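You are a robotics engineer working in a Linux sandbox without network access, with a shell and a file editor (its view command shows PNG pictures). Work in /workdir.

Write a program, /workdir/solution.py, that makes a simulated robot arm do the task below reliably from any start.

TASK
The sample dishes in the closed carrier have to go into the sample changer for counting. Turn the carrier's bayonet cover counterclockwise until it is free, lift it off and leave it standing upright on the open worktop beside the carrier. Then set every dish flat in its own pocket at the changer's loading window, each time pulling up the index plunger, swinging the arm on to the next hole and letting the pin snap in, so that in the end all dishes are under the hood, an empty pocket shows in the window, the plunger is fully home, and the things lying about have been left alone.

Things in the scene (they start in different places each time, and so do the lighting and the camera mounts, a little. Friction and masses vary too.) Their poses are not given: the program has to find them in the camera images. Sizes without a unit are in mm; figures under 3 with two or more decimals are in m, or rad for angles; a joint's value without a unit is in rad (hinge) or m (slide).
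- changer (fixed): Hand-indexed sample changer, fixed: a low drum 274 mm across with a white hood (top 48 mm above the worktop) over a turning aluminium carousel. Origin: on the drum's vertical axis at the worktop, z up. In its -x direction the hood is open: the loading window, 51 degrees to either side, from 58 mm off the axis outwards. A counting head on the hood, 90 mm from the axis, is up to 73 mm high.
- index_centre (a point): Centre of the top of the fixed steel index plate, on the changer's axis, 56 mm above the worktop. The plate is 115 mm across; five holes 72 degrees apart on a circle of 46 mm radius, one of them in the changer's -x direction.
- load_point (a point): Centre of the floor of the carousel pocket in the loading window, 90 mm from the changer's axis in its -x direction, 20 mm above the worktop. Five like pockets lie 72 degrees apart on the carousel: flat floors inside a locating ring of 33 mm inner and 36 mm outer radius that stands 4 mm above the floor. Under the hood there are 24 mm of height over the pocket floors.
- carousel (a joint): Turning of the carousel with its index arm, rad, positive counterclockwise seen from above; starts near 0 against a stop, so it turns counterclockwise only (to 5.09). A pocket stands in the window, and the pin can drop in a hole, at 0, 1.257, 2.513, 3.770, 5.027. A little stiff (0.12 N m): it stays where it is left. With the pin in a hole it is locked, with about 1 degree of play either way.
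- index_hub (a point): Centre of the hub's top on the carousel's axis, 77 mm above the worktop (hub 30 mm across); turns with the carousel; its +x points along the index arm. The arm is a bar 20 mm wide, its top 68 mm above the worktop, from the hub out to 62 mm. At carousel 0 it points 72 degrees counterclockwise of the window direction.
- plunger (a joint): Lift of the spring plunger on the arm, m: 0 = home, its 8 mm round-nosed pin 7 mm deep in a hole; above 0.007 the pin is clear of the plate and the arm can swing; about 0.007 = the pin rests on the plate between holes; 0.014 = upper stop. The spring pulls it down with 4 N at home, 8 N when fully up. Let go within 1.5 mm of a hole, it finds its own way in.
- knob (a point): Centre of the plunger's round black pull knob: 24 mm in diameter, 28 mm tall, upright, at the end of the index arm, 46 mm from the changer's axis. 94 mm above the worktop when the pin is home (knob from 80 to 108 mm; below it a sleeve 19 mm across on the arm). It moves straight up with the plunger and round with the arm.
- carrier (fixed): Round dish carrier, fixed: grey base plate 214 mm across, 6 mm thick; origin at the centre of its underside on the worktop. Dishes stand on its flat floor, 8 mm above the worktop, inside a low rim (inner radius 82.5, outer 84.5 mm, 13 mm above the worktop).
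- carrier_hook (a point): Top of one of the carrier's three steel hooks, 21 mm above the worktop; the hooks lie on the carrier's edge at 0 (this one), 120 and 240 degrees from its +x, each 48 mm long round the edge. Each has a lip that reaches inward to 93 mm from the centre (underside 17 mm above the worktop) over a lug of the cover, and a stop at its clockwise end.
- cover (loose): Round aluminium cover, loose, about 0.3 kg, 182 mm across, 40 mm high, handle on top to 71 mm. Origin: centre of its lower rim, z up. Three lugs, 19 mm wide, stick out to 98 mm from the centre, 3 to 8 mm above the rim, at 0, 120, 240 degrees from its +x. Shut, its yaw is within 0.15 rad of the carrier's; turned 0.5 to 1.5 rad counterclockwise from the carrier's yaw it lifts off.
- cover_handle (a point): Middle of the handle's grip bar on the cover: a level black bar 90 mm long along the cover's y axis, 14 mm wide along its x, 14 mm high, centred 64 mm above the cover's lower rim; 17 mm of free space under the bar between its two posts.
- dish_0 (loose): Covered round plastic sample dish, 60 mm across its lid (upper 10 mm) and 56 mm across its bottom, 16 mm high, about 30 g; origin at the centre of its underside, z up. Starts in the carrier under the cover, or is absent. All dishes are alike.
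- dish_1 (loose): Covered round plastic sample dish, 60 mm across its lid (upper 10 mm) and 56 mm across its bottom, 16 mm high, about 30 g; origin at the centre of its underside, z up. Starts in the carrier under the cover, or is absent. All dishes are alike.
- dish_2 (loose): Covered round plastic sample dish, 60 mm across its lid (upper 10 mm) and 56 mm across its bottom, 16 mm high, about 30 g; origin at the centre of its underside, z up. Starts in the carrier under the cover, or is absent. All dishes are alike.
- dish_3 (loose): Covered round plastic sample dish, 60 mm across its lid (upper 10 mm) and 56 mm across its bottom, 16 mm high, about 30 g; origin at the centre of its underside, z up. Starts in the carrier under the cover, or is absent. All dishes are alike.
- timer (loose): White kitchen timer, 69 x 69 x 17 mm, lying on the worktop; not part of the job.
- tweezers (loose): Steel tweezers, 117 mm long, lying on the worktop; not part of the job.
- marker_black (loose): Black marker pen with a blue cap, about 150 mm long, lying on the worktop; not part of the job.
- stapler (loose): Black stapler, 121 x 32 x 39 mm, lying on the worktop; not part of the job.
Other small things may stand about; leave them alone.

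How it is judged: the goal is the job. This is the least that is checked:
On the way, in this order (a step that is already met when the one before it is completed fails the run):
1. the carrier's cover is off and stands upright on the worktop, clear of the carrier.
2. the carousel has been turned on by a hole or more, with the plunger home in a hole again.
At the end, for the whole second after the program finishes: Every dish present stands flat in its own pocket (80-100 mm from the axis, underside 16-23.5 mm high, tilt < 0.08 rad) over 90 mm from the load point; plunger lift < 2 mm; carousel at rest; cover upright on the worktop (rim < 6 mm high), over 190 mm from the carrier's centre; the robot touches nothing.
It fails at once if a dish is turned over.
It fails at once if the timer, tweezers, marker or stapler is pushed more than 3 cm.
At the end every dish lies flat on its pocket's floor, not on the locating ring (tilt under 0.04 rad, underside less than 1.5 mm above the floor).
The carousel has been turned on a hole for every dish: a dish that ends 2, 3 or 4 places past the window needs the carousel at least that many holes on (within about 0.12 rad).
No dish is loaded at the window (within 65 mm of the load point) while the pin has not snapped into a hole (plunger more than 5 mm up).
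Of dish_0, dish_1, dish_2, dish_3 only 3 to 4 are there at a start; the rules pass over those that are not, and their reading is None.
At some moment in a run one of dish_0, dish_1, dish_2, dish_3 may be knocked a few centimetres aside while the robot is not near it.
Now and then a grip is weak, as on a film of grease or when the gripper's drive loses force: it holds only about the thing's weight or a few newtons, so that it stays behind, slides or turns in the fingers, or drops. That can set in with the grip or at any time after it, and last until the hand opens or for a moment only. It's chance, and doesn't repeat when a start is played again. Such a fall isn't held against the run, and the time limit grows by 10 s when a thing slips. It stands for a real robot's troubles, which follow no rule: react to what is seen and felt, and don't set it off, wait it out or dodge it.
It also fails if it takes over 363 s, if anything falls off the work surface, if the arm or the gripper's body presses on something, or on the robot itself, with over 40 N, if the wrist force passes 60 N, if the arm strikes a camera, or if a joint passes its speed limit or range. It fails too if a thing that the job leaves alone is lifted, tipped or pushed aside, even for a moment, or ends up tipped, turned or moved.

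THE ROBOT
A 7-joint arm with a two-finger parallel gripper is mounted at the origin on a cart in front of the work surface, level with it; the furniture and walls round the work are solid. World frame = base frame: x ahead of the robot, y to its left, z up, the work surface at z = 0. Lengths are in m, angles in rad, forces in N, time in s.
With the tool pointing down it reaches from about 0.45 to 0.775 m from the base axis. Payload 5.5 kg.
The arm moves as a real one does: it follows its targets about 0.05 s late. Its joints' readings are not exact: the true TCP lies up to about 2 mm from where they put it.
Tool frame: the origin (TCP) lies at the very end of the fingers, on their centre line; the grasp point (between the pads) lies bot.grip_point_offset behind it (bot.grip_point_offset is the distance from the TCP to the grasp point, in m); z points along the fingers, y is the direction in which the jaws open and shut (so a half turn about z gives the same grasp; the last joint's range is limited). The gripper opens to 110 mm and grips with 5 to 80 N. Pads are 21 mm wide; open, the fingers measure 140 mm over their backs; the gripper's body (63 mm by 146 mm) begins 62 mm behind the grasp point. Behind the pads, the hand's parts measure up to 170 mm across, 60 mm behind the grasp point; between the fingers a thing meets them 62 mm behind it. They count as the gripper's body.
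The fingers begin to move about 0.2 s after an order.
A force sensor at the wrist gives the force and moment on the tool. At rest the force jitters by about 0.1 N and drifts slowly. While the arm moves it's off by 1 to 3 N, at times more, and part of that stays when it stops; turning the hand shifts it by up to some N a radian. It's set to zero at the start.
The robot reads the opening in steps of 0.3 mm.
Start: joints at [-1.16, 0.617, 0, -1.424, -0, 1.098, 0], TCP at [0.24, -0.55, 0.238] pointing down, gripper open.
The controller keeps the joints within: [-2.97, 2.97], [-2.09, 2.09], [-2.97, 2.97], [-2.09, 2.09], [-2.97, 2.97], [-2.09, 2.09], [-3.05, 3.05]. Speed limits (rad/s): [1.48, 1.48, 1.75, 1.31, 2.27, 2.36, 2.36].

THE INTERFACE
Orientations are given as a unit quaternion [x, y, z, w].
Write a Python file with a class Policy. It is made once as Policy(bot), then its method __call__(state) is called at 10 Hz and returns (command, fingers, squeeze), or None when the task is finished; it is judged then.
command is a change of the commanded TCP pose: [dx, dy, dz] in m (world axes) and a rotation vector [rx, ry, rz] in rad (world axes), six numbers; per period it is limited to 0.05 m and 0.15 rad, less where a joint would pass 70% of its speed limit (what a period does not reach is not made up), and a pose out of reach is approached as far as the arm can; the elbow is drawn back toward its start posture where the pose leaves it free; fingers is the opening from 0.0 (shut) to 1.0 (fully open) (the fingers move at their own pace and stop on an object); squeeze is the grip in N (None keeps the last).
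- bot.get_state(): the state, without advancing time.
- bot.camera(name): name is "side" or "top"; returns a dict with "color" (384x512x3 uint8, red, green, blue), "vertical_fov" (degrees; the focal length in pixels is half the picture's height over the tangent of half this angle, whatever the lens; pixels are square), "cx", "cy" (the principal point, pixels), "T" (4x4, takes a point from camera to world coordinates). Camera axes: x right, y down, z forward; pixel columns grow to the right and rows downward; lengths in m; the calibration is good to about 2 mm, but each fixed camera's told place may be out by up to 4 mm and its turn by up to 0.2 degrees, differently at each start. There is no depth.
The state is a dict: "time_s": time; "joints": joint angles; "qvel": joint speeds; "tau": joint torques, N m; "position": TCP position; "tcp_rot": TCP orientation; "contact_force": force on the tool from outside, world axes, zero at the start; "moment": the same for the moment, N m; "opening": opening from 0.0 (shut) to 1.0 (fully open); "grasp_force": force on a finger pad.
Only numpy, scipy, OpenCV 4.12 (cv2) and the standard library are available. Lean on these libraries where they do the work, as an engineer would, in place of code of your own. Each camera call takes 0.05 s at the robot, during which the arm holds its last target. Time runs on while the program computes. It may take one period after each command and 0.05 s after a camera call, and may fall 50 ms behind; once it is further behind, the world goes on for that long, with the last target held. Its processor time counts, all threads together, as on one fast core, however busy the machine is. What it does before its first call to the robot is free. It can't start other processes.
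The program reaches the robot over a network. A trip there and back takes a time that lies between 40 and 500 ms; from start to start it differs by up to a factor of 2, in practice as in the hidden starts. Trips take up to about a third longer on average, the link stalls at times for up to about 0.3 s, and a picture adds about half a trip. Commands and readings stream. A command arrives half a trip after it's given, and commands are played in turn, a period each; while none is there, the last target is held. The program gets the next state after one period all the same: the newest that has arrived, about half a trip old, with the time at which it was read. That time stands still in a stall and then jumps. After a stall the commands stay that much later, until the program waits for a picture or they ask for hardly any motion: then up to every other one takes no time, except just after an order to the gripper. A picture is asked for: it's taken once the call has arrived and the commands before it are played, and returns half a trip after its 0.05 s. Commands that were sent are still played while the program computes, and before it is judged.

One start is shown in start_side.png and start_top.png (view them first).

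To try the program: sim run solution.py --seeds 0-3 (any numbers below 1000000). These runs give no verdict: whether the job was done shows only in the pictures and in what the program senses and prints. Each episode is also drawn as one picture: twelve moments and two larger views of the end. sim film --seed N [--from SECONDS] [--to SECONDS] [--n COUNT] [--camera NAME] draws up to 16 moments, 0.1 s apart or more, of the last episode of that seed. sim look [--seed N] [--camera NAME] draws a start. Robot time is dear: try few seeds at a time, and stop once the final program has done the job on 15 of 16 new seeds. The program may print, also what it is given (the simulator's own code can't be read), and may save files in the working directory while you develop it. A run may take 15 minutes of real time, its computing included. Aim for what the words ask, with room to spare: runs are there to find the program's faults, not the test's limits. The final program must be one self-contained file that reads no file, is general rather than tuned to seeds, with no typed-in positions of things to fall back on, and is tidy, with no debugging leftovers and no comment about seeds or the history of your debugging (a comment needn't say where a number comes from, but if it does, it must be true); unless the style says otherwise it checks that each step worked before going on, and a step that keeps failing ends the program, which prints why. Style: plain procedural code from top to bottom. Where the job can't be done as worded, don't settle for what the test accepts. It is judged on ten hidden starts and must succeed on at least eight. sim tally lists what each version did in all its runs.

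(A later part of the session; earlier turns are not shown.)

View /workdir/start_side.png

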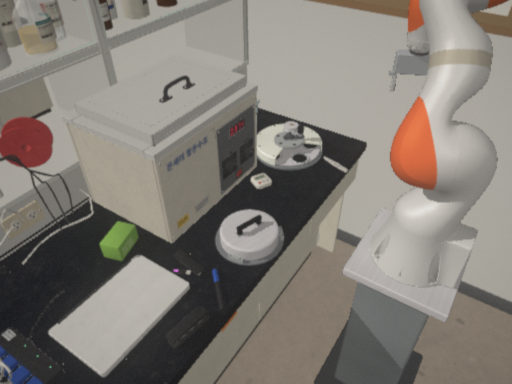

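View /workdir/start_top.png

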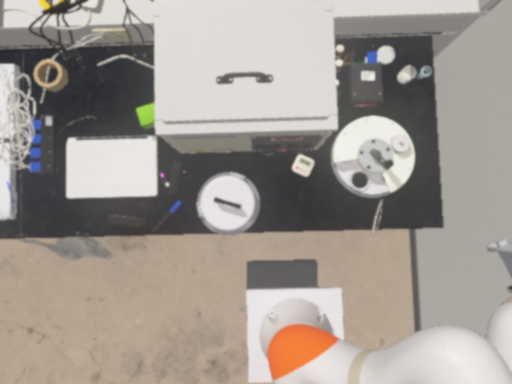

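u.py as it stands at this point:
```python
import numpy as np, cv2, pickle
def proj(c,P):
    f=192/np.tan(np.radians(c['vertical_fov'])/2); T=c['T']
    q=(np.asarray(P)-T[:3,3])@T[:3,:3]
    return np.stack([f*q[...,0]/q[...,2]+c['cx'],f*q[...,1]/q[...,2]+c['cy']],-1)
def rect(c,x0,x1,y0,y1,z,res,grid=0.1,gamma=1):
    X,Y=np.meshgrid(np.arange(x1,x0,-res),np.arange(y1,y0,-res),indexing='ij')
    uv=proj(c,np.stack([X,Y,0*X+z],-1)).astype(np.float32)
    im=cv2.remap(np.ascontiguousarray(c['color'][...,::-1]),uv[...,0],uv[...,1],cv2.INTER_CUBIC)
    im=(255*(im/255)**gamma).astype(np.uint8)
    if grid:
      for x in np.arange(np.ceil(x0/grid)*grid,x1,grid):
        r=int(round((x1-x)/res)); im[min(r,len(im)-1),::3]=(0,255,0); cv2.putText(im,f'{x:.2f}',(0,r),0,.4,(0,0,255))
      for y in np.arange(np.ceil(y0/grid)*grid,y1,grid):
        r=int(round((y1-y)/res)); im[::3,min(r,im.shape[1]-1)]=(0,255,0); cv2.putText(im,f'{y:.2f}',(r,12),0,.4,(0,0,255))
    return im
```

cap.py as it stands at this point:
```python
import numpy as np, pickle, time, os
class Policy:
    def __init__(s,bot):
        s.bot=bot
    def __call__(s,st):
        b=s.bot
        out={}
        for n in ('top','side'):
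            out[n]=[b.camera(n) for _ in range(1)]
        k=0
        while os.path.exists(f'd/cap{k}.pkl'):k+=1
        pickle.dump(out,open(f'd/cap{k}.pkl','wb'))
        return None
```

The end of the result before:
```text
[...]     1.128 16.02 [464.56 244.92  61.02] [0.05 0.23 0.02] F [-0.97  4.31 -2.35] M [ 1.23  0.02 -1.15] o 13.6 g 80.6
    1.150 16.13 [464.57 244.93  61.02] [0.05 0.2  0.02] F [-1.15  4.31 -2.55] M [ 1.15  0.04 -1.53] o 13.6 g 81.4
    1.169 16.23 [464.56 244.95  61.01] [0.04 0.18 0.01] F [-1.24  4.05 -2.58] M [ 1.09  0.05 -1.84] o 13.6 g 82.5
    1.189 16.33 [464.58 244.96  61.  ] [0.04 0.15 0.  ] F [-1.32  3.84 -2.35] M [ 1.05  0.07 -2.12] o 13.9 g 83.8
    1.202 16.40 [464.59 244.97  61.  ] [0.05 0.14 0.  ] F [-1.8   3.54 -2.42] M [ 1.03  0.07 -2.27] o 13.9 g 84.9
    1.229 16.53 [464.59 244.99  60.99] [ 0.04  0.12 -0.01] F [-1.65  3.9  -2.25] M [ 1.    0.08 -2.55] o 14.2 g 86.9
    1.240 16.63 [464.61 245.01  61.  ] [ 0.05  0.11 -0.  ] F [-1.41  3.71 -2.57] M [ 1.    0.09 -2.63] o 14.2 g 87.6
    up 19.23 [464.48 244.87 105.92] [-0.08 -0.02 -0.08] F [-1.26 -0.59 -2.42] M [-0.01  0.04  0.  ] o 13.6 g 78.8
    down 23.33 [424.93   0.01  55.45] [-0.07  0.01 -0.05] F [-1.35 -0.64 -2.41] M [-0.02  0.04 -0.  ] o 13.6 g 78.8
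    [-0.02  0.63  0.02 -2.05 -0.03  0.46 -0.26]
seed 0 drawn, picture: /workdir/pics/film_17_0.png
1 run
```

```bash
cd /workdir; python3 -c "
from u import *
d=pickle.load(open(f'd/open244.pkl','rb'))
a=[rect(d[n][0],.33,.62,-.12,.39,.024,.0004,grid=0) for n in ('top','side')]
cv2.imwrite('d/m.png',np.vstack(a))"
```

View /workdir/d/m.png

View /workdir/pics/film_17_0.png

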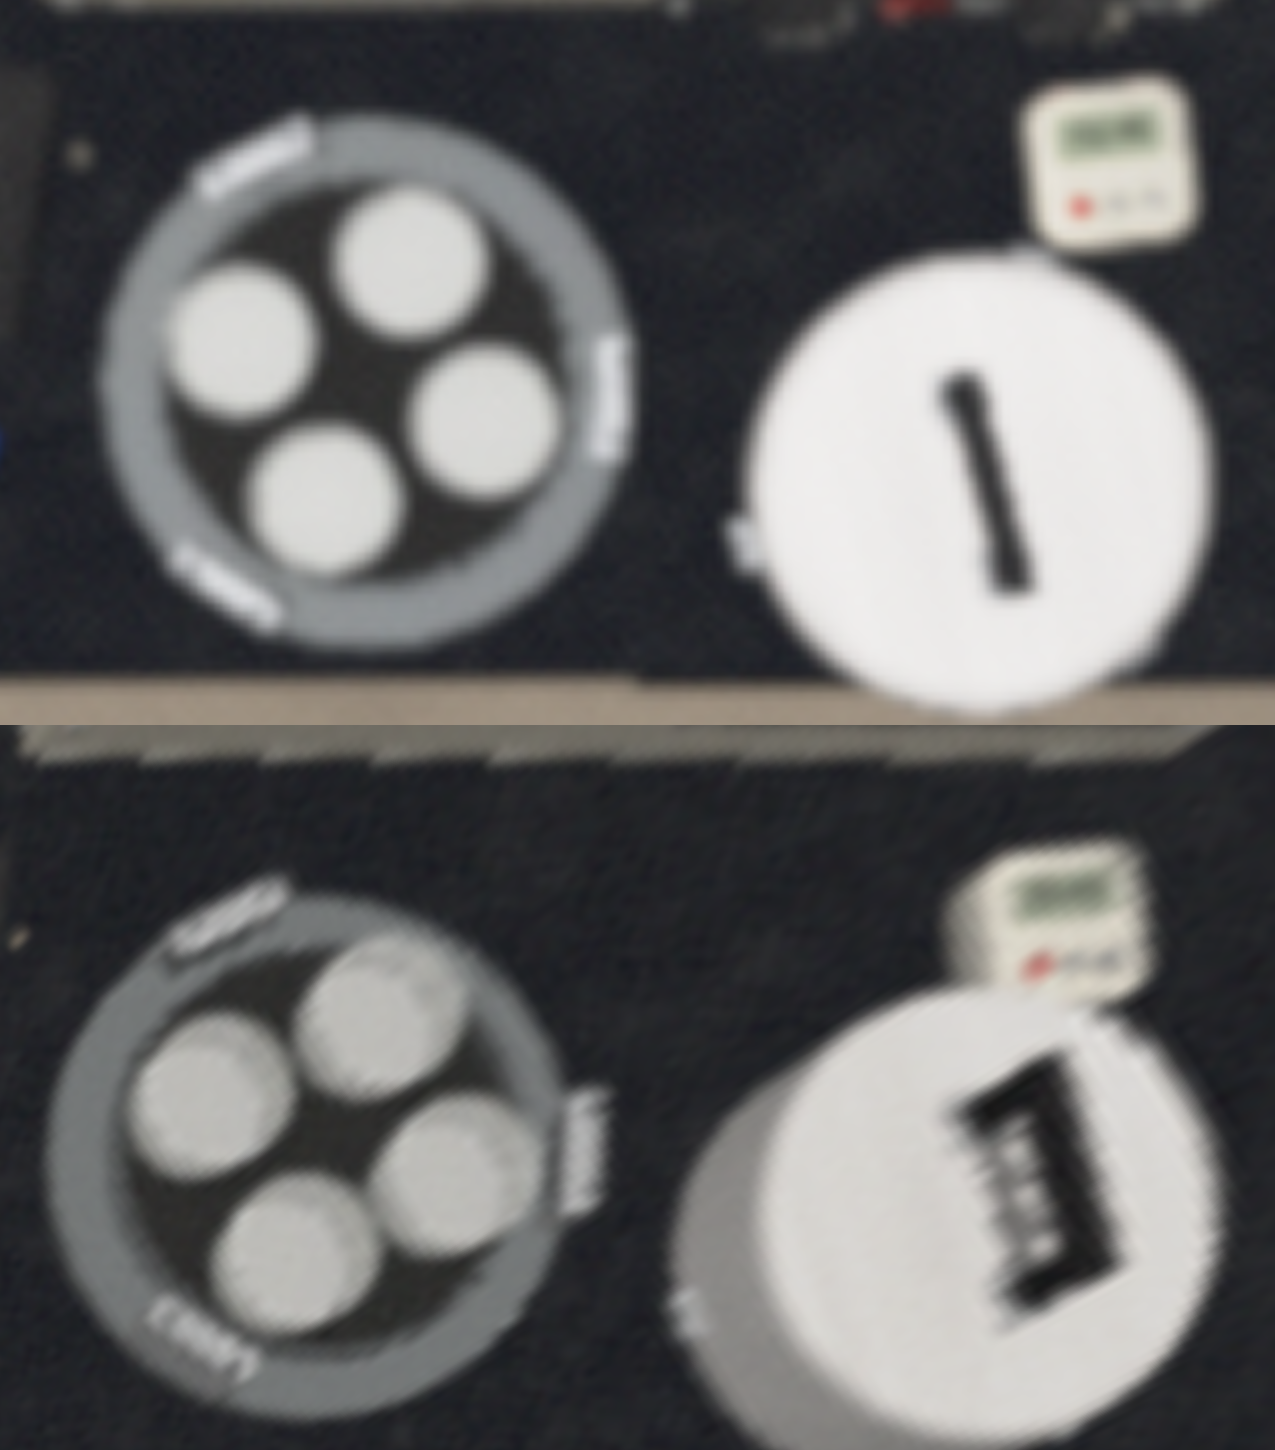

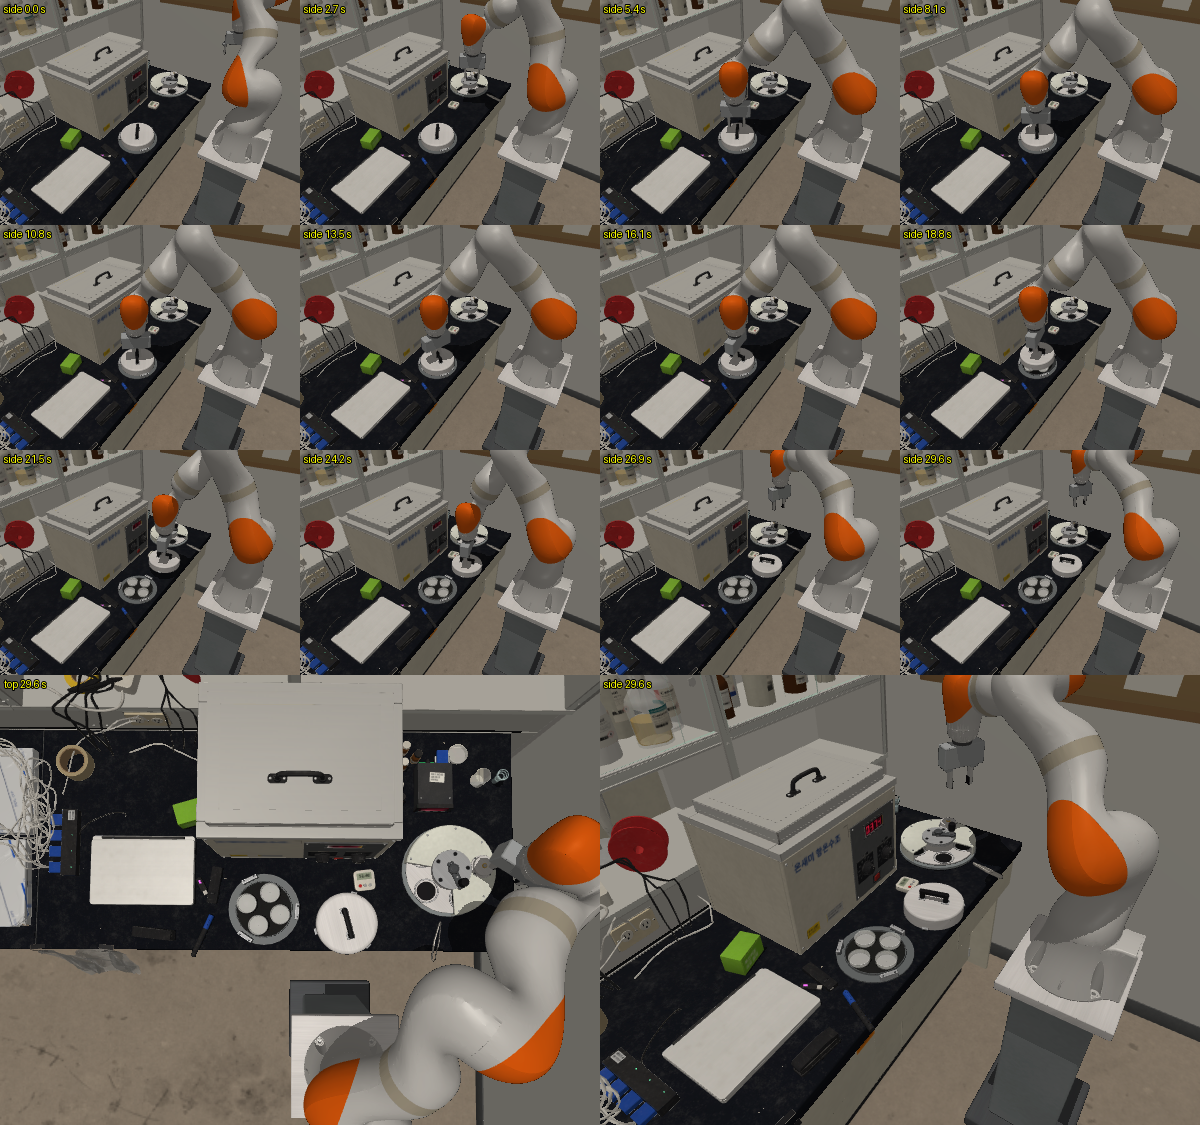

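```bash
cd /workdir; cat > solution.py <<'E'
"""Open the dish carrier and load its dishes into the hand-indexed sample changer.

The job is a generator that yields one command per control period. Things are found in the
top camera's picture; what the camera's calibration is out by is measured by touch, on the
plunger knob and on the cover's handle. Lengths are in m, angles in rad, forces in N.

A hand pose is [x, y, z, jaw, lean]: the TCP, the bearing along which the jaws move, and a
tilt about that axis which carries the wrist toward the bearing jaw - 90 degrees.
"""
from types import SimpleNamespace

import cv2
import numpy as np
from scipy import ndimage, optimize
from scipy.spatial.transform import Rotation

# Changer
DRUM_R, HOOD_R, HOOD_Z, WINDOW_HALF = 0.137, 0.1335, 0.048, np.radians(51)
PLATE_R, PLATE_Z, HOLE_CIRCLE, STEP = 0.058, 0.056, 0.046, 2 * np.pi / 5
POCKET_CIRCLE, POCKET_Z, POCKET_MARK_R = 0.090, 0.020, 0.0255
KNOB_R, KNOB_TOP, KNOB_GRIP_Z = 0.012, 0.108, 0.086

# Carrier, cover and dishes
CARRIER_R, BASE_Z, FLOOR_Z, RIM_R, RIM_Z = 0.107, 0.006, 0.008, 0.0835, 0.013
HOOK_R, HOOK_HALF, HOOK_Z = 0.093, 0.025, 0.021
COVER_R, LUG_R, COVER_H = 0.091, 0.098, 0.040
BAR_LENGTH, BAR_WIDTH, BAR_Z, BAR_TOP = 0.090, 0.014, 0.064, 0.071
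DISH_R, DISH_H, DISH_GRIP_Z = 0.030, 0.016, 0.008
CLUTTER_H = 0.017

# Robot
PERIOD, FULL_OPENING = 0.1, 0.110
FINGER_WIDTH, FINGER_THICKNESS, HAND_HALF_LENGTH, HAND_HALF_WIDTH = 0.021, 0.015, 0.085, 0.032
MIN_REACH, LEANING_REACH, COVER_LEAN = 0.415, 0.400, 0.11
TRAVEL_Z, CARRY_Z, LOOK_Z = 0.135, 0.092, 0.200

# Carrying grips are light, so that a thing slides in the fingers before the wrist is overloaded.
TOUCH_GRIP, DISH_GRIP, COVER_GRIP, KNOB_GRIP, TURN_GRIP = 6, 12, 16, 16, 80
TRIES = 5

AROUND = np.linspace(0, 2 * np.pi, 72, endpoint=False)


class GiveUp(Exception):
    """A step keeps failing, or cannot be done."""


# ---------------------------------------------------------------- plane geometry

def unit(angle):
    return np.stack([np.cos(angle), np.sin(angle)], -1)


def bearing(v):
    return np.arctan2(v[..., 1], v[..., 0])


def norm(v):
    return np.linalg.norm(v, axis=-1)


def wrap(angle, period=2 * np.pi):
    return (angle + period / 2) % period - period / 2


def grid(centre, half, cell):
    """Points [i along x, j along y, 2] of a regular grid about a centre."""
    counts = np.round(np.broadcast_to(half, 2) / cell)
    axes = [c + cell * np.arange(-n, n + 1) for c, n in zip(centre, counts)]
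    return np.stack(np.meshgrid(*axes, indexing="ij"), -1)


def peak(score):
    return np.unravel_index(score.argmax(), score.shape)


def lookup(values, xy, points):
    """Values of a map over the grid xy at the given points."""
    index = (points - xy[0, 0]) / (xy[1, 0, 0] - xy[0, 0, 0])
    return ndimage.map_coordinates(values, np.moveaxis(index, -1, 0), order=0, mode="nearest")


# ---------------------------------------------------------------- reading pictures

def colours(view, xy, z):
    """Colours seen at a 2-D array of points on the level z."""
    world = np.dstack([xy, np.full(xy.shape[:2], z)])
    local = (world - view["T"][:3, 3]) @ view["T"][:3, :3]
    focal = len(view["color"]) / 2 / np.tan(np.radians(view["vertical_fov"]) / 2)
    pixels = focal * local[..., :2] / local[..., 2:] + [view["cx"], view["cy"]]
    return cv2.remap(view["color"].astype(np.float32), pixels.astype(np.float32), None, cv2.INTER_CUBIC)


def grey(view, xy, z):
    return colours(view, xy, z).mean(-1)


def rays(centre, angles, radii):
    return centre + unit(angles)[:, None] * radii[None, :, None]


def find_disc(view, radius, z, outer_radius, centre=(0.55, 0.0), half=(0.4, 0.7)):
    """Rough centre of a large bright disc; by default all that the arm can reach is searched."""
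    cell = 0.004
    xy = grid(centre, half, cell)
    r = norm(grid((0, 0), outer_radius + 0.02, cell))
    inside = (r > radius - 0.035) & (r < radius - 0.008)
    outside = (r > outer_radius + 0.006) & (r < outer_radius + 0.02)
    score = cv2.filter2D(grey(view, xy, z), -1, inside / inside.sum() - outside / outside.sum())
    if score.max() < 40:
        raise GiveUp(f"nothing round of {2000 * radius:.0f} mm is to be seen")
    return xy[peak(score)]


def fit_circle(view, centre, radius, z, sign=1, angles=AROUND, span=0.008):
    """Exact centre of a circular edge; sign 1: bright inside, -1: dark inside, 0: either."""
    radii = radius + np.arange(-span, span, 0.00025)
    for _ in range(2):
        points = rays(centre, angles, radii)
        slope = ndimage.gaussian_filter1d(grey(view, points, z), 5, axis=1, order=1, mode="nearest")
        strength = -sign * slope if sign else abs(slope)
        edge = points[np.arange(len(angles)), strength.argmax(1)]
        centre = optimize.least_squares(lambda c: 1000 * (norm(edge - c) - radius), centre, loss="cauchy").x
    return centre


def dark_spot(view, centre, radius, z):
    """Centroid of a small dark spot."""
    xy = grid(centre, radius, 0.0005)
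    level = grey(view, xy, z)
    inside = norm(xy - centre) < radius
    weight = inside * np.clip((level[inside].min() + np.percentile(level[inside], 85)) / 2 - level, 1e-6, None)
    return np.average(xy.reshape(-1, 2), 0, weight.ravel())


def pocket_darkness(view, changer, angles):
    """Brightness of the middle of a pocket at each bearing, as a share of the hood's."""
    hood = np.median(grey(view, rays(changer, AROUND, np.array([0.11, 0.12])), HOOD_Z))
    patch = rays(np.zeros(2), AROUND[::6], np.array([0.008, 0.014, 0.02])).reshape(-1, 2)
    points = (changer + POCKET_CIRCLE * unit(angles))[:, None] + patch
    return grey(view, points, POCKET_Z).mean(1) / hood


def find_empty_pocket(view, changer, angles):
    """Centre of the dark floor of an empty pocket at one of the bearings, or None."""
    darkness = pocket_darkness(view, changer, angles)
    if darkness.min() > 0.55:
        return None
    guess = changer + POCKET_CIRCLE * unit(angles[darkness.argmin()])
    return fit_circle(view, guess, POCKET_MARK_R, POCKET_Z, sign=-1)


def find_changer(view):
    """The changer's axis and the bearing of its window, from the pocket and the four open holes."""
    centre = find_disc(view, DRUM_R, HOOD_Z, DRUM_R)
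    pocket = find_empty_pocket(view, centre, AROUND)
    if pocket is None:
        raise GiveUp("no empty pocket shows in the changer's window")
    far_side = np.cos(AROUND - bearing(centre - view["T"][:2, 3])) > -0.1
    hooded = abs(wrap(AROUND - bearing(pocket - centre))) > WINDOW_HALF + 0.15
    centre = fit_circle(view, centre, HOOD_R, HOOD_Z, angles=AROUND[far_side & hooded], span=0.012)
    window = bearing(pocket - centre)
    places = STEP * np.array([0, 2, 3, 4])
    holes = centre + HOLE_CIRCLE * unit(window + places)
    for radius in (0.009, 0.007):
        holes = np.array([dark_spot(view, hole, radius, PLATE_Z) for hole in holes])

    def misfit(p):
        return 1000 * np.r_[(p[:2] + HOLE_CIRCLE * unit(p[2] + places) - holes).ravel(),
                            p[:2] + POCKET_CIRCLE * unit(p[2]) - pocket]

    fit = optimize.least_squares(misfit, [*centre, window], loss="cauchy")
    if np.median(abs(fit.fun)) > 1:
        raise GiveUp("the index plate's holes cannot be made out")
    return fit.x[:2], fit.x[2]


def find_knob(view, changer, angles):
    """Bearing of the index arm, roughly, from its black knob."""
    patch = rays(np.zeros(2), AROUND[::6], KNOB_R * np.array([0.3, 0.7, 1.0])).reshape(-1, 2)
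    points = (changer + HOLE_CIRCLE * unit(angles))[:, None] + patch
    return angles[grey(view, points, KNOB_TOP - 0.003).mean(1).argmin()]


def find_handle(view, near, half):
    """Centre of the cover's handle and the bearing of its bar."""
    centre = find_disc(view, COVER_R, COVER_H, CARRIER_R, near, half)
    xy = grid(centre, 0.068, 0.001)
    level = grey(view, xy, BAR_TOP + BASE_Z)
    inside = norm(xy - centre) < 0.068
    labels, _ = ndimage.label(inside & (level < 0.6 * level[inside].min() + 0.4 * np.median(level)))
    bar = xy[labels == np.bincount(labels[labels > 0]).argmax()]
    along = np.linalg.eigh(np.cov(bar.T))[1][:, 1]
    ends = np.percentile((bar - bar.mean(0)) @ along, [1, 99])
    if abs(np.ptp(ends) - BAR_LENGTH) > 0.02:
        raise GiveUp("the cover's handle cannot be made out")
    return bar.mean(0) + ends.mean() * along, bearing(along)


def find_hooks(view, carrier, shut_bar):
    """Bearing of one of the carrier's hooks; one of them lies nearly square to the shut cover's bar."""
    angles = np.radians(np.arange(360))
    ring = colours(view, rays(carrier, angles, np.linspace(0.096, 0.104, 5)), HOOK_Z)
    unlike_base = abs(ring - np.median(ring, 0)).mean((1, 2)).reshape(3, -1).mean(0)
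    score = ndimage.uniform_filter1d(unlike_base, 29, mode="wrap")
    possible = abs(wrap(angles[:120] - shut_bar - np.pi / 2, np.pi / 3)) < 0.2
    return angles[np.argmax(score * possible)]


def find_dishes(view, carrier):
    """Centres of the dishes in the carrier: circles with a bright-to-dark edge most of the way round."""
    cell, z = 0.0015, FLOOR_Z + DISH_H
    xy = grid(carrier, CARRIER_R + DISH_R, cell)
    level = grey(view, xy, z)
    slope = np.stack([ndimage.gaussian_filter(level, 1, order=order) for order in ((1, 0), (0, 1))], -1)
    slope /= np.maximum(norm(slope), 4)[..., None]
    offsets = grid((0, 0), DISH_R + 0.003, cell)
    ring = abs(norm(offsets) - DISH_R) < 0.002
    inward = -unit(bearing(offsets)) * ring[..., None] / ring.sum()
    score = sum(cv2.filter2D(slope[..., k], -1, inward[..., k]) for k in range(2))
    found = (score == ndimage.maximum_filter(score, 41)) & (score > 0.55) & (norm(xy - carrier) < 0.062)
    return [fit_circle(view, centre, DISH_R, z, span=0.005) for centre in xy[found]]


def find_stray_dish(view, scene, dishes):
    """A dish outside the carrier's floor, from what has changed since all dishes were last in sight."""
    cell, z = 0.002, POCKET_Z + DISH_H
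    xy = scene.xy
    now, before = (ndimage.gaussian_filter(colours(v, xy, z), (1, 1, 0)) for v in (view, scene.reference))
    bright = before > 100
    change = abs(now / np.median(now[bright] / before[bright]) - before).max(-1)
    changed = np.clip(change / 8, 0, 1) * (now.mean(-1) > 90)
    for dish in dishes:
        changed[norm(xy - dish) < DISH_R + 0.004] = 0
    r = norm(grid((0, 0), DISH_R + 0.012, cell))
    inside, outside = r < DISH_R, (r > DISH_R + 0.002) & (r < DISH_R + 0.012)
    score = cv2.filter2D(changed, -1, inside / inside.sum() - 0.5 * outside / outside.sum())
    if score.max() < 0.35:
        return None
    dish, eye = xy[peak(score)], view["T"][:3, 3]
    top = support_height(scene, dish) + DISH_H
    dish = eye[:2] + (dish - eye[:2]) * (eye[2] - top) / (eye[2] - z)
    return fit_circle(view, dish, DISH_R, top, sign=0)


# ---------------------------------------------------------------- the scene

def survey(view):
    """Everything that can be measured at the start, in the camera's coordinates."""
    changer, window = find_changer(view)
    carrier = fit_circle(view, find_disc(view, CARRIER_R, BASE_Z, CARRIER_R), CARRIER_R, BASE_Z)
    _, shut_bar = find_handle(view, carrier, 0.15)

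    cell = 0.002
    xy = grid((carrier + changer) / 2, (0.25, 0.48), cell)
    level = grey(view, xy, 0.004)
    edges = cv2.Canny(np.clip(level, 0, 255).astype(np.uint8), 30, 45, L2gradient=True) > 0
    darkening = -ndimage.gaussian_filter1d(level, 2, axis=0, order=1)
    x, y = xy[..., 0], xy[..., 1]
    front = np.median(x[:, 0][(darkening * (x < carrier[0])).argmax(0)])
    behind = edges & (x > carrier[0]) & (norm(xy - carrier) > CARRIER_R + 0.015)
    wall = np.median(x[:, 0][behind.argmax(0)][abs(y[0] - carrier[1]) < 0.08])

    edges &= x > front + 0.012
    room = ndimage.distance_transform_edt(~edges) * cell
    overhang = np.clip(front + COVER_R - x, 0, None)
    from_carrier = norm(xy - carrier)
    allowed = ((level < 110) & (overhang < 0.04) & (norm(xy) > LEANING_REACH) & (x < wall)
               & (from_carrier > CARRIER_R + LUG_R + 0.005) & (from_carrier < 0.36))
    merit = np.minimum(room, LUG_R + 0.01) - 0.3 * overhang - 0.02 * from_carrier
    best = peak(np.where(allowed, merit, -1))
    if not allowed[best] or room[best] < COVER_R + 0.004:
        raise GiveUp("there is no room for the cover beside the carrier")

    labels, _ = ndimage.label((room > 0.003) & (x > front))
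    return SimpleNamespace(
        changer=changer, window=window, carrier=carrier, shut_bar=shut_bar, cover_spot=xy[best],
        wall=wall, xy=xy, clutter=(labels != labels[best]) & (x > front + 0.012),
        changer_error=np.zeros(2), carrier_error=np.zeros(2),
        cover=carrier, bar=shut_bar, hook=None, pocket=None, reference=view, loaded=0)


def to_robot(scene, point):
    """Where the arm has to go for a point seen by the camera."""
    line = scene.changer - scene.carrier
    share = np.clip((point - scene.carrier) @ line / (line @ line), 0, 1)
    return point + share * scene.changer_error + (1 - share) * scene.carrier_error


def heights(scene, xy):
    """Height of what stands on the worktop at each point, dishes aside."""
    z = CLUTTER_H * lookup(scene.clutter, scene.xy, xy)

    r = norm(xy - scene.carrier)
    z[r < CARRIER_R + 0.008] = BASE_Z
    z[r < RIM_R] = FLOOR_Z
    z[abs(r - RIM_R) < 0.0015] = RIM_Z
    off_hook = wrap(bearing(xy - scene.carrier) - scene.hook, 2 * np.pi / 3)
    z[(r * np.cos(off_hook) > HOOK_R) & (abs(r * np.sin(off_hook)) < HOOK_HALF + 0.003) & (r < 0.112)] = HOOK_Z

    local = xy - scene.cover
    z[norm(local) < LUG_R] = FLOOR_Z
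    z[norm(local) < COVER_R] = COVER_H
    along, across = local @ unit(scene.bar), local @ unit(scene.bar + np.pi / 2)
    z[(abs(along) < BAR_LENGTH / 2) & (abs(across) < BAR_WIDTH / 2)] = BAR_TOP

    r = norm(xy - scene.changer)
    in_window = abs(wrap(bearing(xy - scene.changer) - scene.window)) < WINDOW_HALF
    z[r < DRUM_R] = np.where(in_window, POCKET_Z, HOOD_Z)[r < DRUM_R]
    z[r < PLATE_R] = PLATE_Z
    knob = scene.changer + HOLE_CIRCLE * unit(scene.window + (scene.loaded + 1) * STEP)
    z[norm(xy - knob) < KNOB_R + 0.004] = KNOB_TOP
    return z


def support_height(scene, dish):
    """Height of the middle of a dish's underside; a dish with one edge on something lies aslant."""
    z = heights(scene, rays(dish, AROUND, np.linspace(0, DISH_R - 0.006, 9)))
    return (np.median(z) + min(z.max(), np.median(z) + DISH_H)) / 2


def plan_grasp(scene, dish, dishes):
    """The jaw bearing and opening that leave the fingers and the hand the most room."""
    underside = support_height(scene, dish)
    xy = grid(dish, 0.075, 0.001)
    blocked = heights(scene, xy) > underside + DISH_GRIP_Z - 0.002
    for other in dishes:
        if other is not dish:
            blocked |= norm(xy - other) < DISH_R
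    blocked[0, 0] = True
    room = ndimage.distance_transform_edt(~blocked) * 0.001
    finger = grid((FINGER_THICKNESS / 2, 0), (FINGER_THICKNESS / 2, FINGER_WIDTH / 2), 0.0015).reshape(-1, 2)

    plans = []
    for jaw in np.radians(np.arange(0, 180, 3)):
        hand_front = dish[0] + HAND_HALF_LENGTH * abs(np.cos(jaw)) + HAND_HALF_WIDTH * np.sin(jaw)
        wall_room = 0.05 if beside_changer(scene, dish) else min(scene.wall - hand_front - 0.008, 0.05)
        for gap in (0.003, 0.0045, 0.007):
            one = (finger + [DISH_R + gap, 0]) @ np.array([unit(jaw), unit(jaw + np.pi / 2)])
            finger_room = lookup(room, xy, dish + np.r_[one, -one]).min()
            clearance = min(gap, finger_room, wall_room)
            plans.append(SimpleNamespace(
                dish=dish, underside=underside, jaw=jaw, opening=2 * (DISH_R + gap), clearance=clearance,
                merit=clearance + 0.05 * min(finger_room, 0.02) + 0.03 * wall_room))
    return max(plans, key=lambda plan: plan.merit)


def beside_changer(scene, point):
    """Whether a point is past the end of the wall that stands behind the carrier."""
    return point[1] < scene.changer[1] + POCKET_CIRCLE


# ---------------------------------------------------------------- moving the arm

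def hand_rotation(pose):
    return Rotation.from_euler("ZXY", [pose[3] + np.pi / 2, np.pi, pose[4]])


def command(arm, pose):
    """One control period toward a hand pose."""
    rotation = hand_rotation(pose)
    change = np.r_[pose[:3] - arm.pose[:3], (rotation * arm.rotation.inv()).as_rotvec()]
    arm.pose, arm.rotation = np.array(pose), rotation
    arm.state = yield change, arm.opening / FULL_OPENING, arm.squeeze


def settle(arm):
    """Wait until the readings show the arm at rest after all commands given so far."""
    arm.bot.camera("top")  # A picture is only taken once the commands before it are played.
    until = arm.bot.get_state()["time_s"] + 0.15
    while arm.state["time_s"] < until:
        yield from command(arm, arm.pose)


def follow(arm, path, stop=None):
    """Play a row of poses. If stop() comes true, return False, falling back to where the arm was then."""
    for pose in path:
        if stop and stop():
            yield from command(arm, np.r_[arm.state["position"], arm.pose[3:]])
            return False
        yield from command(arm, pose)
    return True


def move(arm, *goals, speed=0.25, turn_speed=0.9, stop=None):
    """Move through poses on straight lines, with rounded starts, corners and stops."""
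    path = [arm.pose] * 3
    for goal in goals:
        way = goal - path[-1]
        periods = max(norm(way[:3]) / speed, norm(way[3:]) / turn_speed) / PERIOD
        path += list(np.linspace(path[-1], goal, int(np.ceil(periods)) + 1)[1:])
    path = ndimage.uniform_filter1d(np.array(path + [path[-1]] * 2), 5, axis=0, mode="nearest")
    return (yield from follow(arm, path[1:], stop))


def move_to_height(arm, z, speed=0.12, stop=None):
    return (yield from move(arm, np.r_[arm.pose[:2], z, arm.pose[3:]], speed=speed, stop=stop))


def travel(arm, scene, point, z, jaw, lean=0.0):
    """Go over to a point at a safe height, keeping off the wall behind the carrier."""
    lane = scene.wall - 0.135
    start, goal = arm.pose, np.r_[point, z, jaw, lean]
    leave, arrive = start.copy(), goal.copy()
    if not (beside_changer(scene, start) and beside_changer(scene, goal)):
        for pose in (leave, arrive):
            pose[0] = min(pose[0], lane)
            if beside_changer(scene, pose):
                pose[1] = scene.changer[1] + POCKET_CIRCLE / 2
                pose[0] = lane
    yield from move(arm, leave, arrive, goal)


def nearest_jaw(arm, direction, point, turn=0.0):
    """The jaw bearing along a direction that is quickest to reach and leaves the last joint room to turn on."""
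    neutral = bearing(point) + np.pi / 2 - turn / 2
    options = neutral + wrap(direction - neutral, np.pi) + np.pi * np.arange(-1, 2)
    options = options[abs(options - neutral) < 2.5 - turn / 2]
    return options[abs(options - arm.pose[3]).argmin()]


def set_fingers(arm, opening, squeeze):
    arm.opening, arm.squeeze = opening, squeeze
    yield from follow(arm, [arm.pose] * 4)
    yield from settle(arm)


def width(arm):
    return arm.state["opening"] * FULL_OPENING


def holds(arm, size):
    return abs(width(arm) - size) < 0.003 and arm.state["grasp_force"] > 2


def force(arm):
    return arm.state["contact_force"]


def deflection(arm):
    """How far contact pushes the hand aside from its target; unlike the force reading, it has no drift."""
    return arm.state["position"][:2] - arm.pose[:2]


def centre_on(arm, size):
    """Shut the jaws lightly on a thing held fast, and shift the hand until it is midway between them."""
    yield from set_fingers(arm, 0.0, TOUCH_GRIP)
    axis = unit(arm.pose[3])
    for _ in range(7):
        push, slack = deflection(arm) @ axis, max(width(arm) - size, 0) / 2
        if abs(push) < 0.00012:
            break
        shift = (1.4 * push + np.sign(push) * slack) * axis
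        yield from follow(arm, [arm.pose + np.r_[shift / 2, 0, 0, 0] * k for k in (1, 2)])
        yield from settle(arm)
    return holds(arm, size)


def look(arm, scene):
    """Swing the arm out of the camera's way, past the changer, and take a picture."""
    if arm.pose[2] < TRAVEL_Z:
        yield from move_to_height(arm, TRAVEL_Z)
    point = 0.6 * unit(bearing(scene.changer) - 0.25)
    yield from travel(arm, scene, point, LOOK_Z, nearest_jaw(arm, arm.pose[3], point))
    yield from settle(arm)
    arm.pose[:3], arm.rotation = arm.state["position"], Rotation.from_quat(arm.state["tcp_rot"])
    return arm.bot.camera("top")


# ---------------------------------------------------------------- the knob

def knob_place(scene, angle):
    return scene.changer + scene.changer_error + HOLE_CIRCLE * unit(angle)


def feel_knob(arm, scene, angle, jaw):
    """From above the knob, take hold of it and correct the camera's error along the jaws."""
    yield from move(arm, np.r_[knob_place(scene, angle), KNOB_GRIP_Z, jaw, 0], speed=0.1)
    if not (yield from centre_on(arm, 2 * KNOB_R)):
        return False
    scene.changer_error = arm.pose[:2] - scene.changer - HOLE_CIRCLE * unit(angle)
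    return True


def locate_changer_by_touch(arm, scene):
    angle = scene.window + STEP
    knob = knob_place(scene, angle)
    arm.opening = 0.06
    yield from travel(arm, scene, knob, TRAVEL_Z, nearest_jaw(arm, angle, knob))
    for direction in (angle, angle + np.pi / 2):
        for _ in range(TRIES):
            felt = yield from feel_knob(arm, scene, angle, nearest_jaw(arm, direction, knob))
            yield from set_fingers(arm, 0.06, TOUCH_GRIP)
            if felt:
                break
        else:
            raise GiveUp("the knob is not where the camera shows it")
    yield from move_to_height(arm, TRAVEL_Z)


def swing_arm(arm, scene, angle, goal, lift):
    """Pull the plunger up, swing it on to the goal and let go. The jaws lie along the index arm, so a
    carousel that jams only pulls the knob out of them."""
    knob = knob_place(scene, angle)
    jaw = nearest_jaw(arm, angle, knob, goal - angle)
    arm.opening = 0.05
    yield from travel(arm, scene, knob, TRAVEL_Z, jaw)
    yield from settle(arm)
    idle = force(arm)
    if (yield from feel_knob(arm, scene, angle, jaw)):
        arm.squeeze = KNOB_GRIP
        yield from follow(arm, [arm.pose] * 3)
        yield from move_to_height(arm, KNOB_GRIP_Z + lift, speed=0.02)
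        yield from settle(arm)
        if idle[2] - force(arm)[2] > 12:
            yield from move_to_height(arm, arm.pose[2] - 0.001)
            yield from settle(arm)
        pull = idle[2] - force(arm)[2]
        if pull > 5:
            periods = int(abs(goal - angle) / 0.045) + 6
            turns = (goal - angle) * (1 - np.cos(np.linspace(0, np.pi, periods))) / 2
            path = [np.r_[knob_place(scene, angle + turn), arm.pose[2], jaw + turn, 0] for turn in turns]
            yield from follow(arm, path, lambda: norm(force(arm) - idle) > 25 or width(arm) < 1.5 * KNOB_R)
            yield from settle(arm)
        else:
            print(f"the plunger did not come up with the hand (pull {pull:.1f} N)")
    yield from set_fingers(arm, 0.05, KNOB_GRIP)


def index_carousel(arm, scene):
    """Turn the carousel on by one hole; returns the picture that shows the next pocket in the window."""
    start = scene.window + (scene.loaded + 1) * STEP
    goal, angle = start + STEP, start
    for _ in range(TRIES):
        yield from swing_arm(arm, scene, angle, goal, lift=0.011 if angle < start + 0.12 else 0.004)
        view = yield from look(arm, scene)
        angle = find_knob(view, scene.changer, np.arange(start, goal + 0.2, 0.01))
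        if angle > goal - 0.4:
            pocket = find_empty_pocket(view, scene.changer, scene.window + np.arange(-0.55, 0.3, 0.05))
            if pocket is None:
                raise GiveUp("the pocket that came into the window is not empty")
            miss = wrap(bearing(pocket - scene.changer) - scene.window)
            if abs(miss) < 0.024:  # Nearer than this the pin finds its own way in.
                print(f"carousel turned on, {np.degrees(miss):+.1f} degrees from the hole's middle")
                scene.pocket = pocket
                return view
            angle = goal + miss
        print(f"the index arm is {np.degrees(goal - angle):.0f} degrees short of the hole")
    raise GiveUp("the carousel cannot be turned on to the next hole")


# ---------------------------------------------------------------- the cover

def turn_cover(arm, scene, angle):
    """Turn the gripped cover in the carrier, whose bayonet is stiff in places. The hand gives way sideways
    as it turns, and so finds the cover's axis. Returns the axis, or None if the cover did not follow."""
    first = arm.pose.copy()
    yield from set_fingers(arm, 0.0, TURN_GRIP)
    yield from move_to_height(arm, arm.pose[2] + 0.0012)
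    yield from settle(arm)
    idle = arm.state["moment"][2]
    while arm.pose[3] < first[3] + angle and width(arm) < 0.024:
        yield from command(arm, arm.pose + np.r_[0.2 * deflection(arm), 0, 0.025, 0])
    for _ in range(8):
        yield from settle(arm)
        twist = arm.state["moment"][2] - idle
        if width(arm) > 0.024:
            return None
        if abs(twist) < 0.3 and norm(deflection(arm)) < 0.00015:
            break
        yield from move(arm, arm.pose + np.r_[1.2 * deflection(arm), 0, twist / 20, 0])
    if arm.pose[3] < first[3] + angle - 0.33 or not holds(arm, BAR_WIDTH):
        return None
    if arm.pose[3] > first[3] + 0.5:
        jaws = unit(np.array([first[3], arm.pose[3]]))
        axis = np.linalg.solve(jaws, [jaws[0] @ first[:2], jaws[1] @ arm.pose[:2]])
        scene.carrier_error = axis - scene.carrier
    return to_robot(scene, scene.carrier)


def carry_cover(arm, scene, centre, grip_z):
    """Lift the gripped cover clear of the hooks and dishes and stand it on its spot."""
    yield from set_fingers(arm, 0.0, COVER_GRIP)
    off_centre = (arm.pose[:2] - centre) @ unit(arm.pose[3] - np.pi / 2)
    idle = force(arm)
    lifted = yield from move_to_height(arm, grip_z + 0.036, 0.03, lambda: norm(force(arm) - idle) > 20)
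    yield from settle(arm)
    if not (lifted and holds(arm, BAR_WIDTH)):
        return
    spot = to_robot(scene, scene.cover_spot)
    goal = np.r_[spot + off_centre * unit(bearing(spot)), arm.pose[2], bearing(spot) + np.pi / 2, arm.pose[4]]
    if not (yield from move(arm, goal, speed=0.15, stop=lambda: not holds(arm, BAR_WIDTH))):
        return
    yield from settle(arm)
    hanging = force(arm)[2]

    def landed():
        return force(arm)[2] > hanging + 2 or not holds(arm, BAR_WIDTH)

    yield from move_to_height(arm, grip_z + 0.014, 0.04, landed)
    yield from move_to_height(arm, grip_z + 0.001, 0.01, landed)
    yield from settle(arm)
    while not landed() and arm.pose[2] > grip_z - 0.009:
        yield from command(arm, arm.pose - [0, 0, 0.0005, 0, 0])
        yield from settle(arm)


def take_cover_off(arm, scene):
    """Returns the picture that shows the cover standing on its spot."""
    grip_z = BAR_Z - arm.bot.grip_point_offset
    for _ in range(TRIES):
        seated = norm(scene.cover - scene.carrier) < 0.006
        turned = wrap(scene.bar - scene.shut_bar - 0.5, np.pi) + 0.5
        turn = 0.95 - turned if seated and turned < 0.7 else 0.0
        on_carrier = norm(scene.cover - scene.carrier) < CARRIER_R + COVER_R
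        rim_z = BASE_Z if seated else HOOK_Z - BASE_Z if on_carrier else 0.0
        centre = to_robot(scene, scene.carrier if seated else scene.cover)

        # The hand leans so that at the cover's spot the wrist is further out than the fingers.
        final_jaw = bearing(scene.cover_spot) + np.pi / 2
        jaw = final_jaw - turn + wrap(scene.bar + np.pi / 2 + turn - final_jaw, np.pi)
        arm.opening = 0.05
        yield from travel(arm, scene, centre, TRAVEL_Z, jaw, COVER_LEAN)
        yield from move_to_height(arm, grip_z + rim_z, 0.08)
        yield from centre_on(arm, BAR_WIDTH)
        if turn:
            centre = yield from turn_cover(arm, scene, turn)
        if centre is not None:
            yield from carry_cover(arm, scene, centre, grip_z)
        yield from set_fingers(arm, max(0.05, width(arm) + 0.015), COVER_GRIP)

        view = yield from look(arm, scene)
        scene.cover, scene.bar = find_handle(view, (scene.carrier + scene.cover_spot) / 2, (0.2, 0.32))
        miss = norm(scene.cover - scene.cover_spot)
        if miss < 0.015 and norm(scene.cover - scene.carrier) > CARRIER_R + COVER_R + 0.002:
            print(f"cover set down, {1000 * miss:.0f} mm from its spot")
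            return view
        print(f"the cover is {1000 * miss:.0f} mm from its spot")
    raise GiveUp("the cover cannot be taken off and set down")


# ---------------------------------------------------------------- the dishes

def pick_dish(arm, scene, plan, dishes):
    """Grip and lift a dish; False if it has been moved since the picture, or does not come up."""
    def side_positions(guesses):
        view = arm.bot.camera("side")
        return np.array([fit_circle(view, dish, DISH_R, FLOOR_Z + DISH_H, span=0.012) for dish in guesses])

    before = side_positions(dishes)
    point = to_robot(scene, plan.dish)
    arm.opening = plan.opening
    yield from travel(arm, scene, point, TRAVEL_Z, nearest_jaw(arm, plan.jaw, point))
    if len(dishes) and norm(side_positions(before) - before).max() > 0.005:
        print("a dish has been moved")
        return False

    yield from move_to_height(arm, plan.underside + DISH_H + 0.003, 0.1)
    yield from settle(arm)
    idle = force(arm)
    grip_z = plan.underside + DISH_GRIP_Z
    if not (yield from move_to_height(arm, grip_z, 0.0028, lambda: force(arm)[2] > idle[2] + 3)):
        print("a finger came down on something")
        return False
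    yield from set_fingers(arm, 0.0, DISH_GRIP)
    if holds(arm, 2 * DISH_R):
        yield from move_to_height(arm, max(CARRY_Z, grip_z + 0.03), 0.08)
        if holds(arm, 2 * DISH_R):
            return True
    print("the dish did not come up with the hand")
    yield from set_fingers(arm, plan.opening, DISH_GRIP)
    return False


def place_dish(arm, scene):
    """Set the gripped dish into the pocket, a little outward, midway between index plate and ring."""
    point = scene.pocket + scene.changer_error + 0.0015 * unit(scene.window)
    yield from travel(arm, scene, point, arm.pose[2], nearest_jaw(arm, scene.window + np.pi / 2, point))
    yield from settle(arm)
    if not holds(arm, 2 * DISH_R):
        print("the dish was lost on the way")
        return
    idle = force(arm)
    grip_z = POCKET_Z + DISH_GRIP_Z
    if (yield from move_to_height(arm, grip_z + 0.008, 0.05, lambda: norm(force(arm) - idle) > 15)):
        yield from move_to_height(arm, grip_z, 0.012)
    yield from settle(arm)
    yield from set_fingers(arm, 2 * DISH_R + 0.014, DISH_GRIP)


def find_window_dish(view, scene):
    """Centre of the dish that covers the pocket in the window, or None."""
    if pocket_darkness(view, scene.changer, np.array([scene.window]))[0] < 0.55:
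        return None
    return fit_circle(view, scene.pocket, DISH_R, POCKET_Z + DISH_H, sign=0)


def load_dishes(arm, scene, view):
    scene.hook = find_hooks(view, scene.carrier, scene.shut_bar)
    scene.pocket = scene.changer + POCKET_CIRCLE * unit(scene.window)
    total, attempts = 3, 0
    while True:
        dishes = find_dishes(view, scene.carrier)
        total = max(total, scene.loaded + len(dishes))
        if scene.loaded == total:
            return
        candidates = dishes
        if scene.loaded + len(dishes) == total:
            scene.reference = view
        else:
            dish = find_window_dish(view, scene)
            if dish is None:
                dish = find_stray_dish(view, scene, dishes)
            if dish is None:
                raise GiveUp("a dish is missing")
            miss = norm(dish - scene.pocket)
            print(f"a dish lies {1000 * miss:.1f} mm from the pocket's middle")
            if miss < 0.0045:
                view = yield from index_carousel(arm, scene)
                scene.loaded, scene.reference, attempts = scene.loaded + 1, view, 0
                continue
            candidates = [dish]

        attempts += 1
        if attempts > TRIES:
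            raise GiveUp("a dish cannot be got into its pocket")
        plan = max((plan_grasp(scene, dish, dishes) for dish in candidates), key=lambda plan: plan.merit)
        if plan.clearance < 0.001 or norm(plan.dish) < MIN_REACH:
            raise GiveUp("the fingers cannot get at a dish")
        if (yield from pick_dish(arm, scene, plan, dishes)):
            yield from place_dish(arm, scene)
        view = yield from look(arm, scene)


# ---------------------------------------------------------------- the job

def job(bot, state):
    rotation = Rotation.from_quat(state["tcp_rot"])
    pose = np.r_[state["position"], bearing(rotation.apply([0, 1, 0])), 0]
    arm = SimpleNamespace(bot=bot, state=state, pose=pose, rotation=rotation,
                          opening=FULL_OPENING, squeeze=TOUCH_GRIP)
    try:
        scene = survey(bot.camera("top"))
        yield from locate_changer_by_touch(arm, scene)
        view = yield from take_cover_off(arm, scene)
        yield from load_dishes(arm, scene, view)
        print(f"done: {scene.loaded} dishes are under the hood")
    except GiveUp as reason:
        print(f"stopped: {reason}")


class Policy:
    def __init__(self, bot):
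        self.bot, self.steps = bot, None

    def __call__(self, state):
        try:
            if self.steps is None:
                self.steps = job(self.bot, state)
                return next(self.steps)
            return self.steps.send(state)
        except StopIteration:
            return None
E
cat > t3.py <<'E'
from u import *
import solution as S, time
from solution import *
np.set_printoptions(precision=1,suppress=True,linewidth=200)
for k in range(12):
    d=pickle.load(open(f'd/cap{k}.pkl','rb')); c=d['top'][0]
    t=time.time(); s=survey(c); t=time.time()-t
    h,b=find_handle(c,s.carrier,.15)
    kn=find_knob(c,s.changer,s.window+STEP+np.arange(-.5,.5,.01))-s.window-STEP
    print(k,'%.2f'%t,s.changer*1e3,s.carrier*1e3,'h',(h-s.carrier)*1e3,'spot',s.cover_spot*1e3,'wall %.3f knob %.2f'%(s.wall,kn),'hook %.2f'%wrap(find_hooks(c,s.carrier,b)-b-np.pi/2,2*np.pi/3),'dark',100*pocket_darkness(c,s.changer,np.array([s.window])))
c=pickle.load(open(f'd/open244.pkl','rb'))['top'][0]
s=survey(pickle.load(open(f'd/cap0.pkl','rb'))['top'][0]); s.hook=find_hooks(c,s.carrier,s.shut_bar); s.cover,s.bar=find_handle(c,(s.carrier+s.cover_spot)/2,(.2,.32));print(s.hook,s.cover*1e3,s.bar)
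t=time.time();D=find_dishes(c,s.carrier)
for x in D: print(plan_grasp(s,x,D))
print(time.time()-t)
print(hand_rotation([0,0,0,np.pi/2,.1]).apply([0,0,-1])*100,hand_rotation([0,0,0,np.pi/2,.1]).apply([0,1,0]))
cv2.imwrite('d/m.png',cv2.resize((heights(s,s.xy)*3000).clip(0,255).astype(np.uint8)[::-1,::-1],None,fx=2,fy=2))
E
python3 t3.py
cat > dev.py <<'E'
import sys,pickle,time,os,builtins,inspect
sys.path.insert(0,'/workdir')
import numpy as np
import solution as S
LOG={'pics':[],'trace':[],'msg':[]}
class Bot:
    def __init__(s,b): s.b=b; s.grip_point_offset=b.grip_point_offset
    def get_state(s): return s.b.get_state()
    def camera(s,n):
        v=s.b.camera(n); who=sys._getframe(1).f_code.co_name
        if who!='settle': LOG['pics'].append((s.b.get_state()['time_s'],n,who,v))
        return v
class Policy:
    def __init__(s,bot):
        s.bot=Bot(bot); s.p=S.Policy(s.bot); s.name=None; s.n=0
        S.print=lambda *a: (builtins.print('%.1f'%bot.get_state()['time_s'],*a),LOG['msg'].append((bot.get_state()['time_s'],a)))
    def save(s):
        pickle.dump(LOG,open(s.name,'wb'))
    def __call__(s,st):
        try: r=s.p(st)
        except Exception: s.save(); raise
        if s.name is None:
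            s.name='d/run_%d.pkl'%(int(abs(LOG['pics'][0][3]['T'][0,3])*1e7)%10000); print(s.name); s.f=open(s.name[:-3]+'txt','w')
        g=s.p.steps; names=[]
        L=g.gi_frame.f_locals if g.gi_frame else None
        while g is not None and g.gi_frame: names.append(g.gi_code.co_name); g=g.gi_yieldfrom
        if L:
            a=L['arm']; s.scene=L.get('scene'); f=lambda v:' '.join('%7.2f'%x for x in v)
            s.f.write('%6.2f p %s cmd %s j %.2f F %s Mz %.2f o %.1f g %.1f q4 %.2f q7 %.2f %s\n'%(st['time_s'],f(st['position']*1e3),f(a.pose[:3]*1e3),a.pose[3],f(st['contact_force']),st['moment'][2],st['opening']*110,st['grasp_force'],st['joints'][3],st['joints'][6],'/'.join(n for n in names[1:] if n not in('command','follow')))); s.f.flush()
        if len(LOG['pics'])>s.n+1 or r is None: s.n=len(LOG['pics']); LOG['scene']=getattr(s,'scene',None); s.save()
        if r is None and LOG['scene']: print('err',(s.scene.changer_error*1e3).round(1),(s.scene.carrier_error*1e3).round(1))
        return r
E
```

View /workdir/d/m.png

```text
0 0.08 [ 583.8 -305.1] [467.5 244.6] h [-0.5 -2.9] spot [435.7  29.7] wall 0.620 knob -0.20 hook 0.95 dark [21.1]
1 0.07 [ 573.  -248.4] [448.  214.1] h [-2.4 -0.2] spot [402.5   0.8] wall 0.614 knob -0.09 hook -1.00 dark [22.5]
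2 0.07 [ 572.6 -251.4] [456.5 195.2] h [-1.  -3.9] spot [404.5 -16.1] wall 0.621 knob -0.10 hook -1.00 dark [20.4]
3 0.07 [ 560.9 -273.5] [467.6 203.8] h [-0.4 -0.5] spot [422.3  -8.8] wall 0.616 knob -0.17 hook -1.00 dark [32.7]
4 0.07 [ 588.5 -263.4] [442.1 207. ] h [-1.1 -0.3] spot [421.3  -8.2] wall 0.617 knob -0.22 hook -0.09 dark [31.9]
5 0.07 [ 591.2 -284.7] [454.6 207.6] h [-0.6 -1.4] spot [ 422.9 -102.5] wall 0.613 knob -0.21 hook 0.95 dark [25.2]
6 0.07 [ 579.1 -301.5] [470.9 222.6] h [-1.6 -0.9] spot [425.   10.6] wall 0.619 knob -0.22 hook 0.99 dark [35.4]
7 0.08 [ 565.1 -252.1] [465.4 206.5] h [-0.4 -0.8] spot [417.2  -4.8] wall 0.617 knob -0.10 hook 1.04 dark [27.7]
8 0.07 [ 583.6 -257.1] [451.4 241.7] h [-1.1 -1.5] spot [435.5  24.3] wall 0.619 knob -0.25 hook 0.95 dark [27.8]
9 0.07 [ 598.4 -302.1] [467.4 245.7] h [-2.3 -1.3] spot [428.9  31.8] wall 0.623 knob -0.13 hook -1.03 dark [24.5]
10 0.08 [ 597.6 -307. ] [456.5 191.4] h [-0.1 -0. ] spot [ 427.  -131.8] wall 0.619 knob -0.24 hook 1.03 dark [28.1]
11 0.08 [ 586.7 -281.7] [437.6 190.9] h [-1.1 -0.6] spot [406.1 -25.4] wall 0.612 knob -0.18 hook 0.95 dark [20.1]
0.4537856055185257 [426.1   0.1] -2.878885255113446
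namespace(dish=array([0.4, 0.3]), underside=np.float64(0.008), jaw=np.float64(1.2566370614359172), opening=0.074, clearance=0.007, merit=np.float64(0.008927200187265876))
namespace(dish=array([0.5, 0.2]), underside=np.float64(0.008), jaw=np.float64(2.775073510670984), opening=0.074, clearance=0.007, merit=np.float64(0.008880788655293195))
namespace(dish=array([0.5, 0.3]), underside=np.float64(0.008), jaw=np.float64(1.2566370614359172), opening=0.074, clearance=0.007, merit=np.float64(0.008927200187265876))
namespace(dish=array([0.5, 0.2]), underside=np.float64(0.008), jaw=np.float64(1.2566370614359172), opening=0.074, clearance=0.007, merit=np.float64(0.00871654162891713))
0.07586789131164551
[10.  -0.  99.5] [0. 1. 0.]
```

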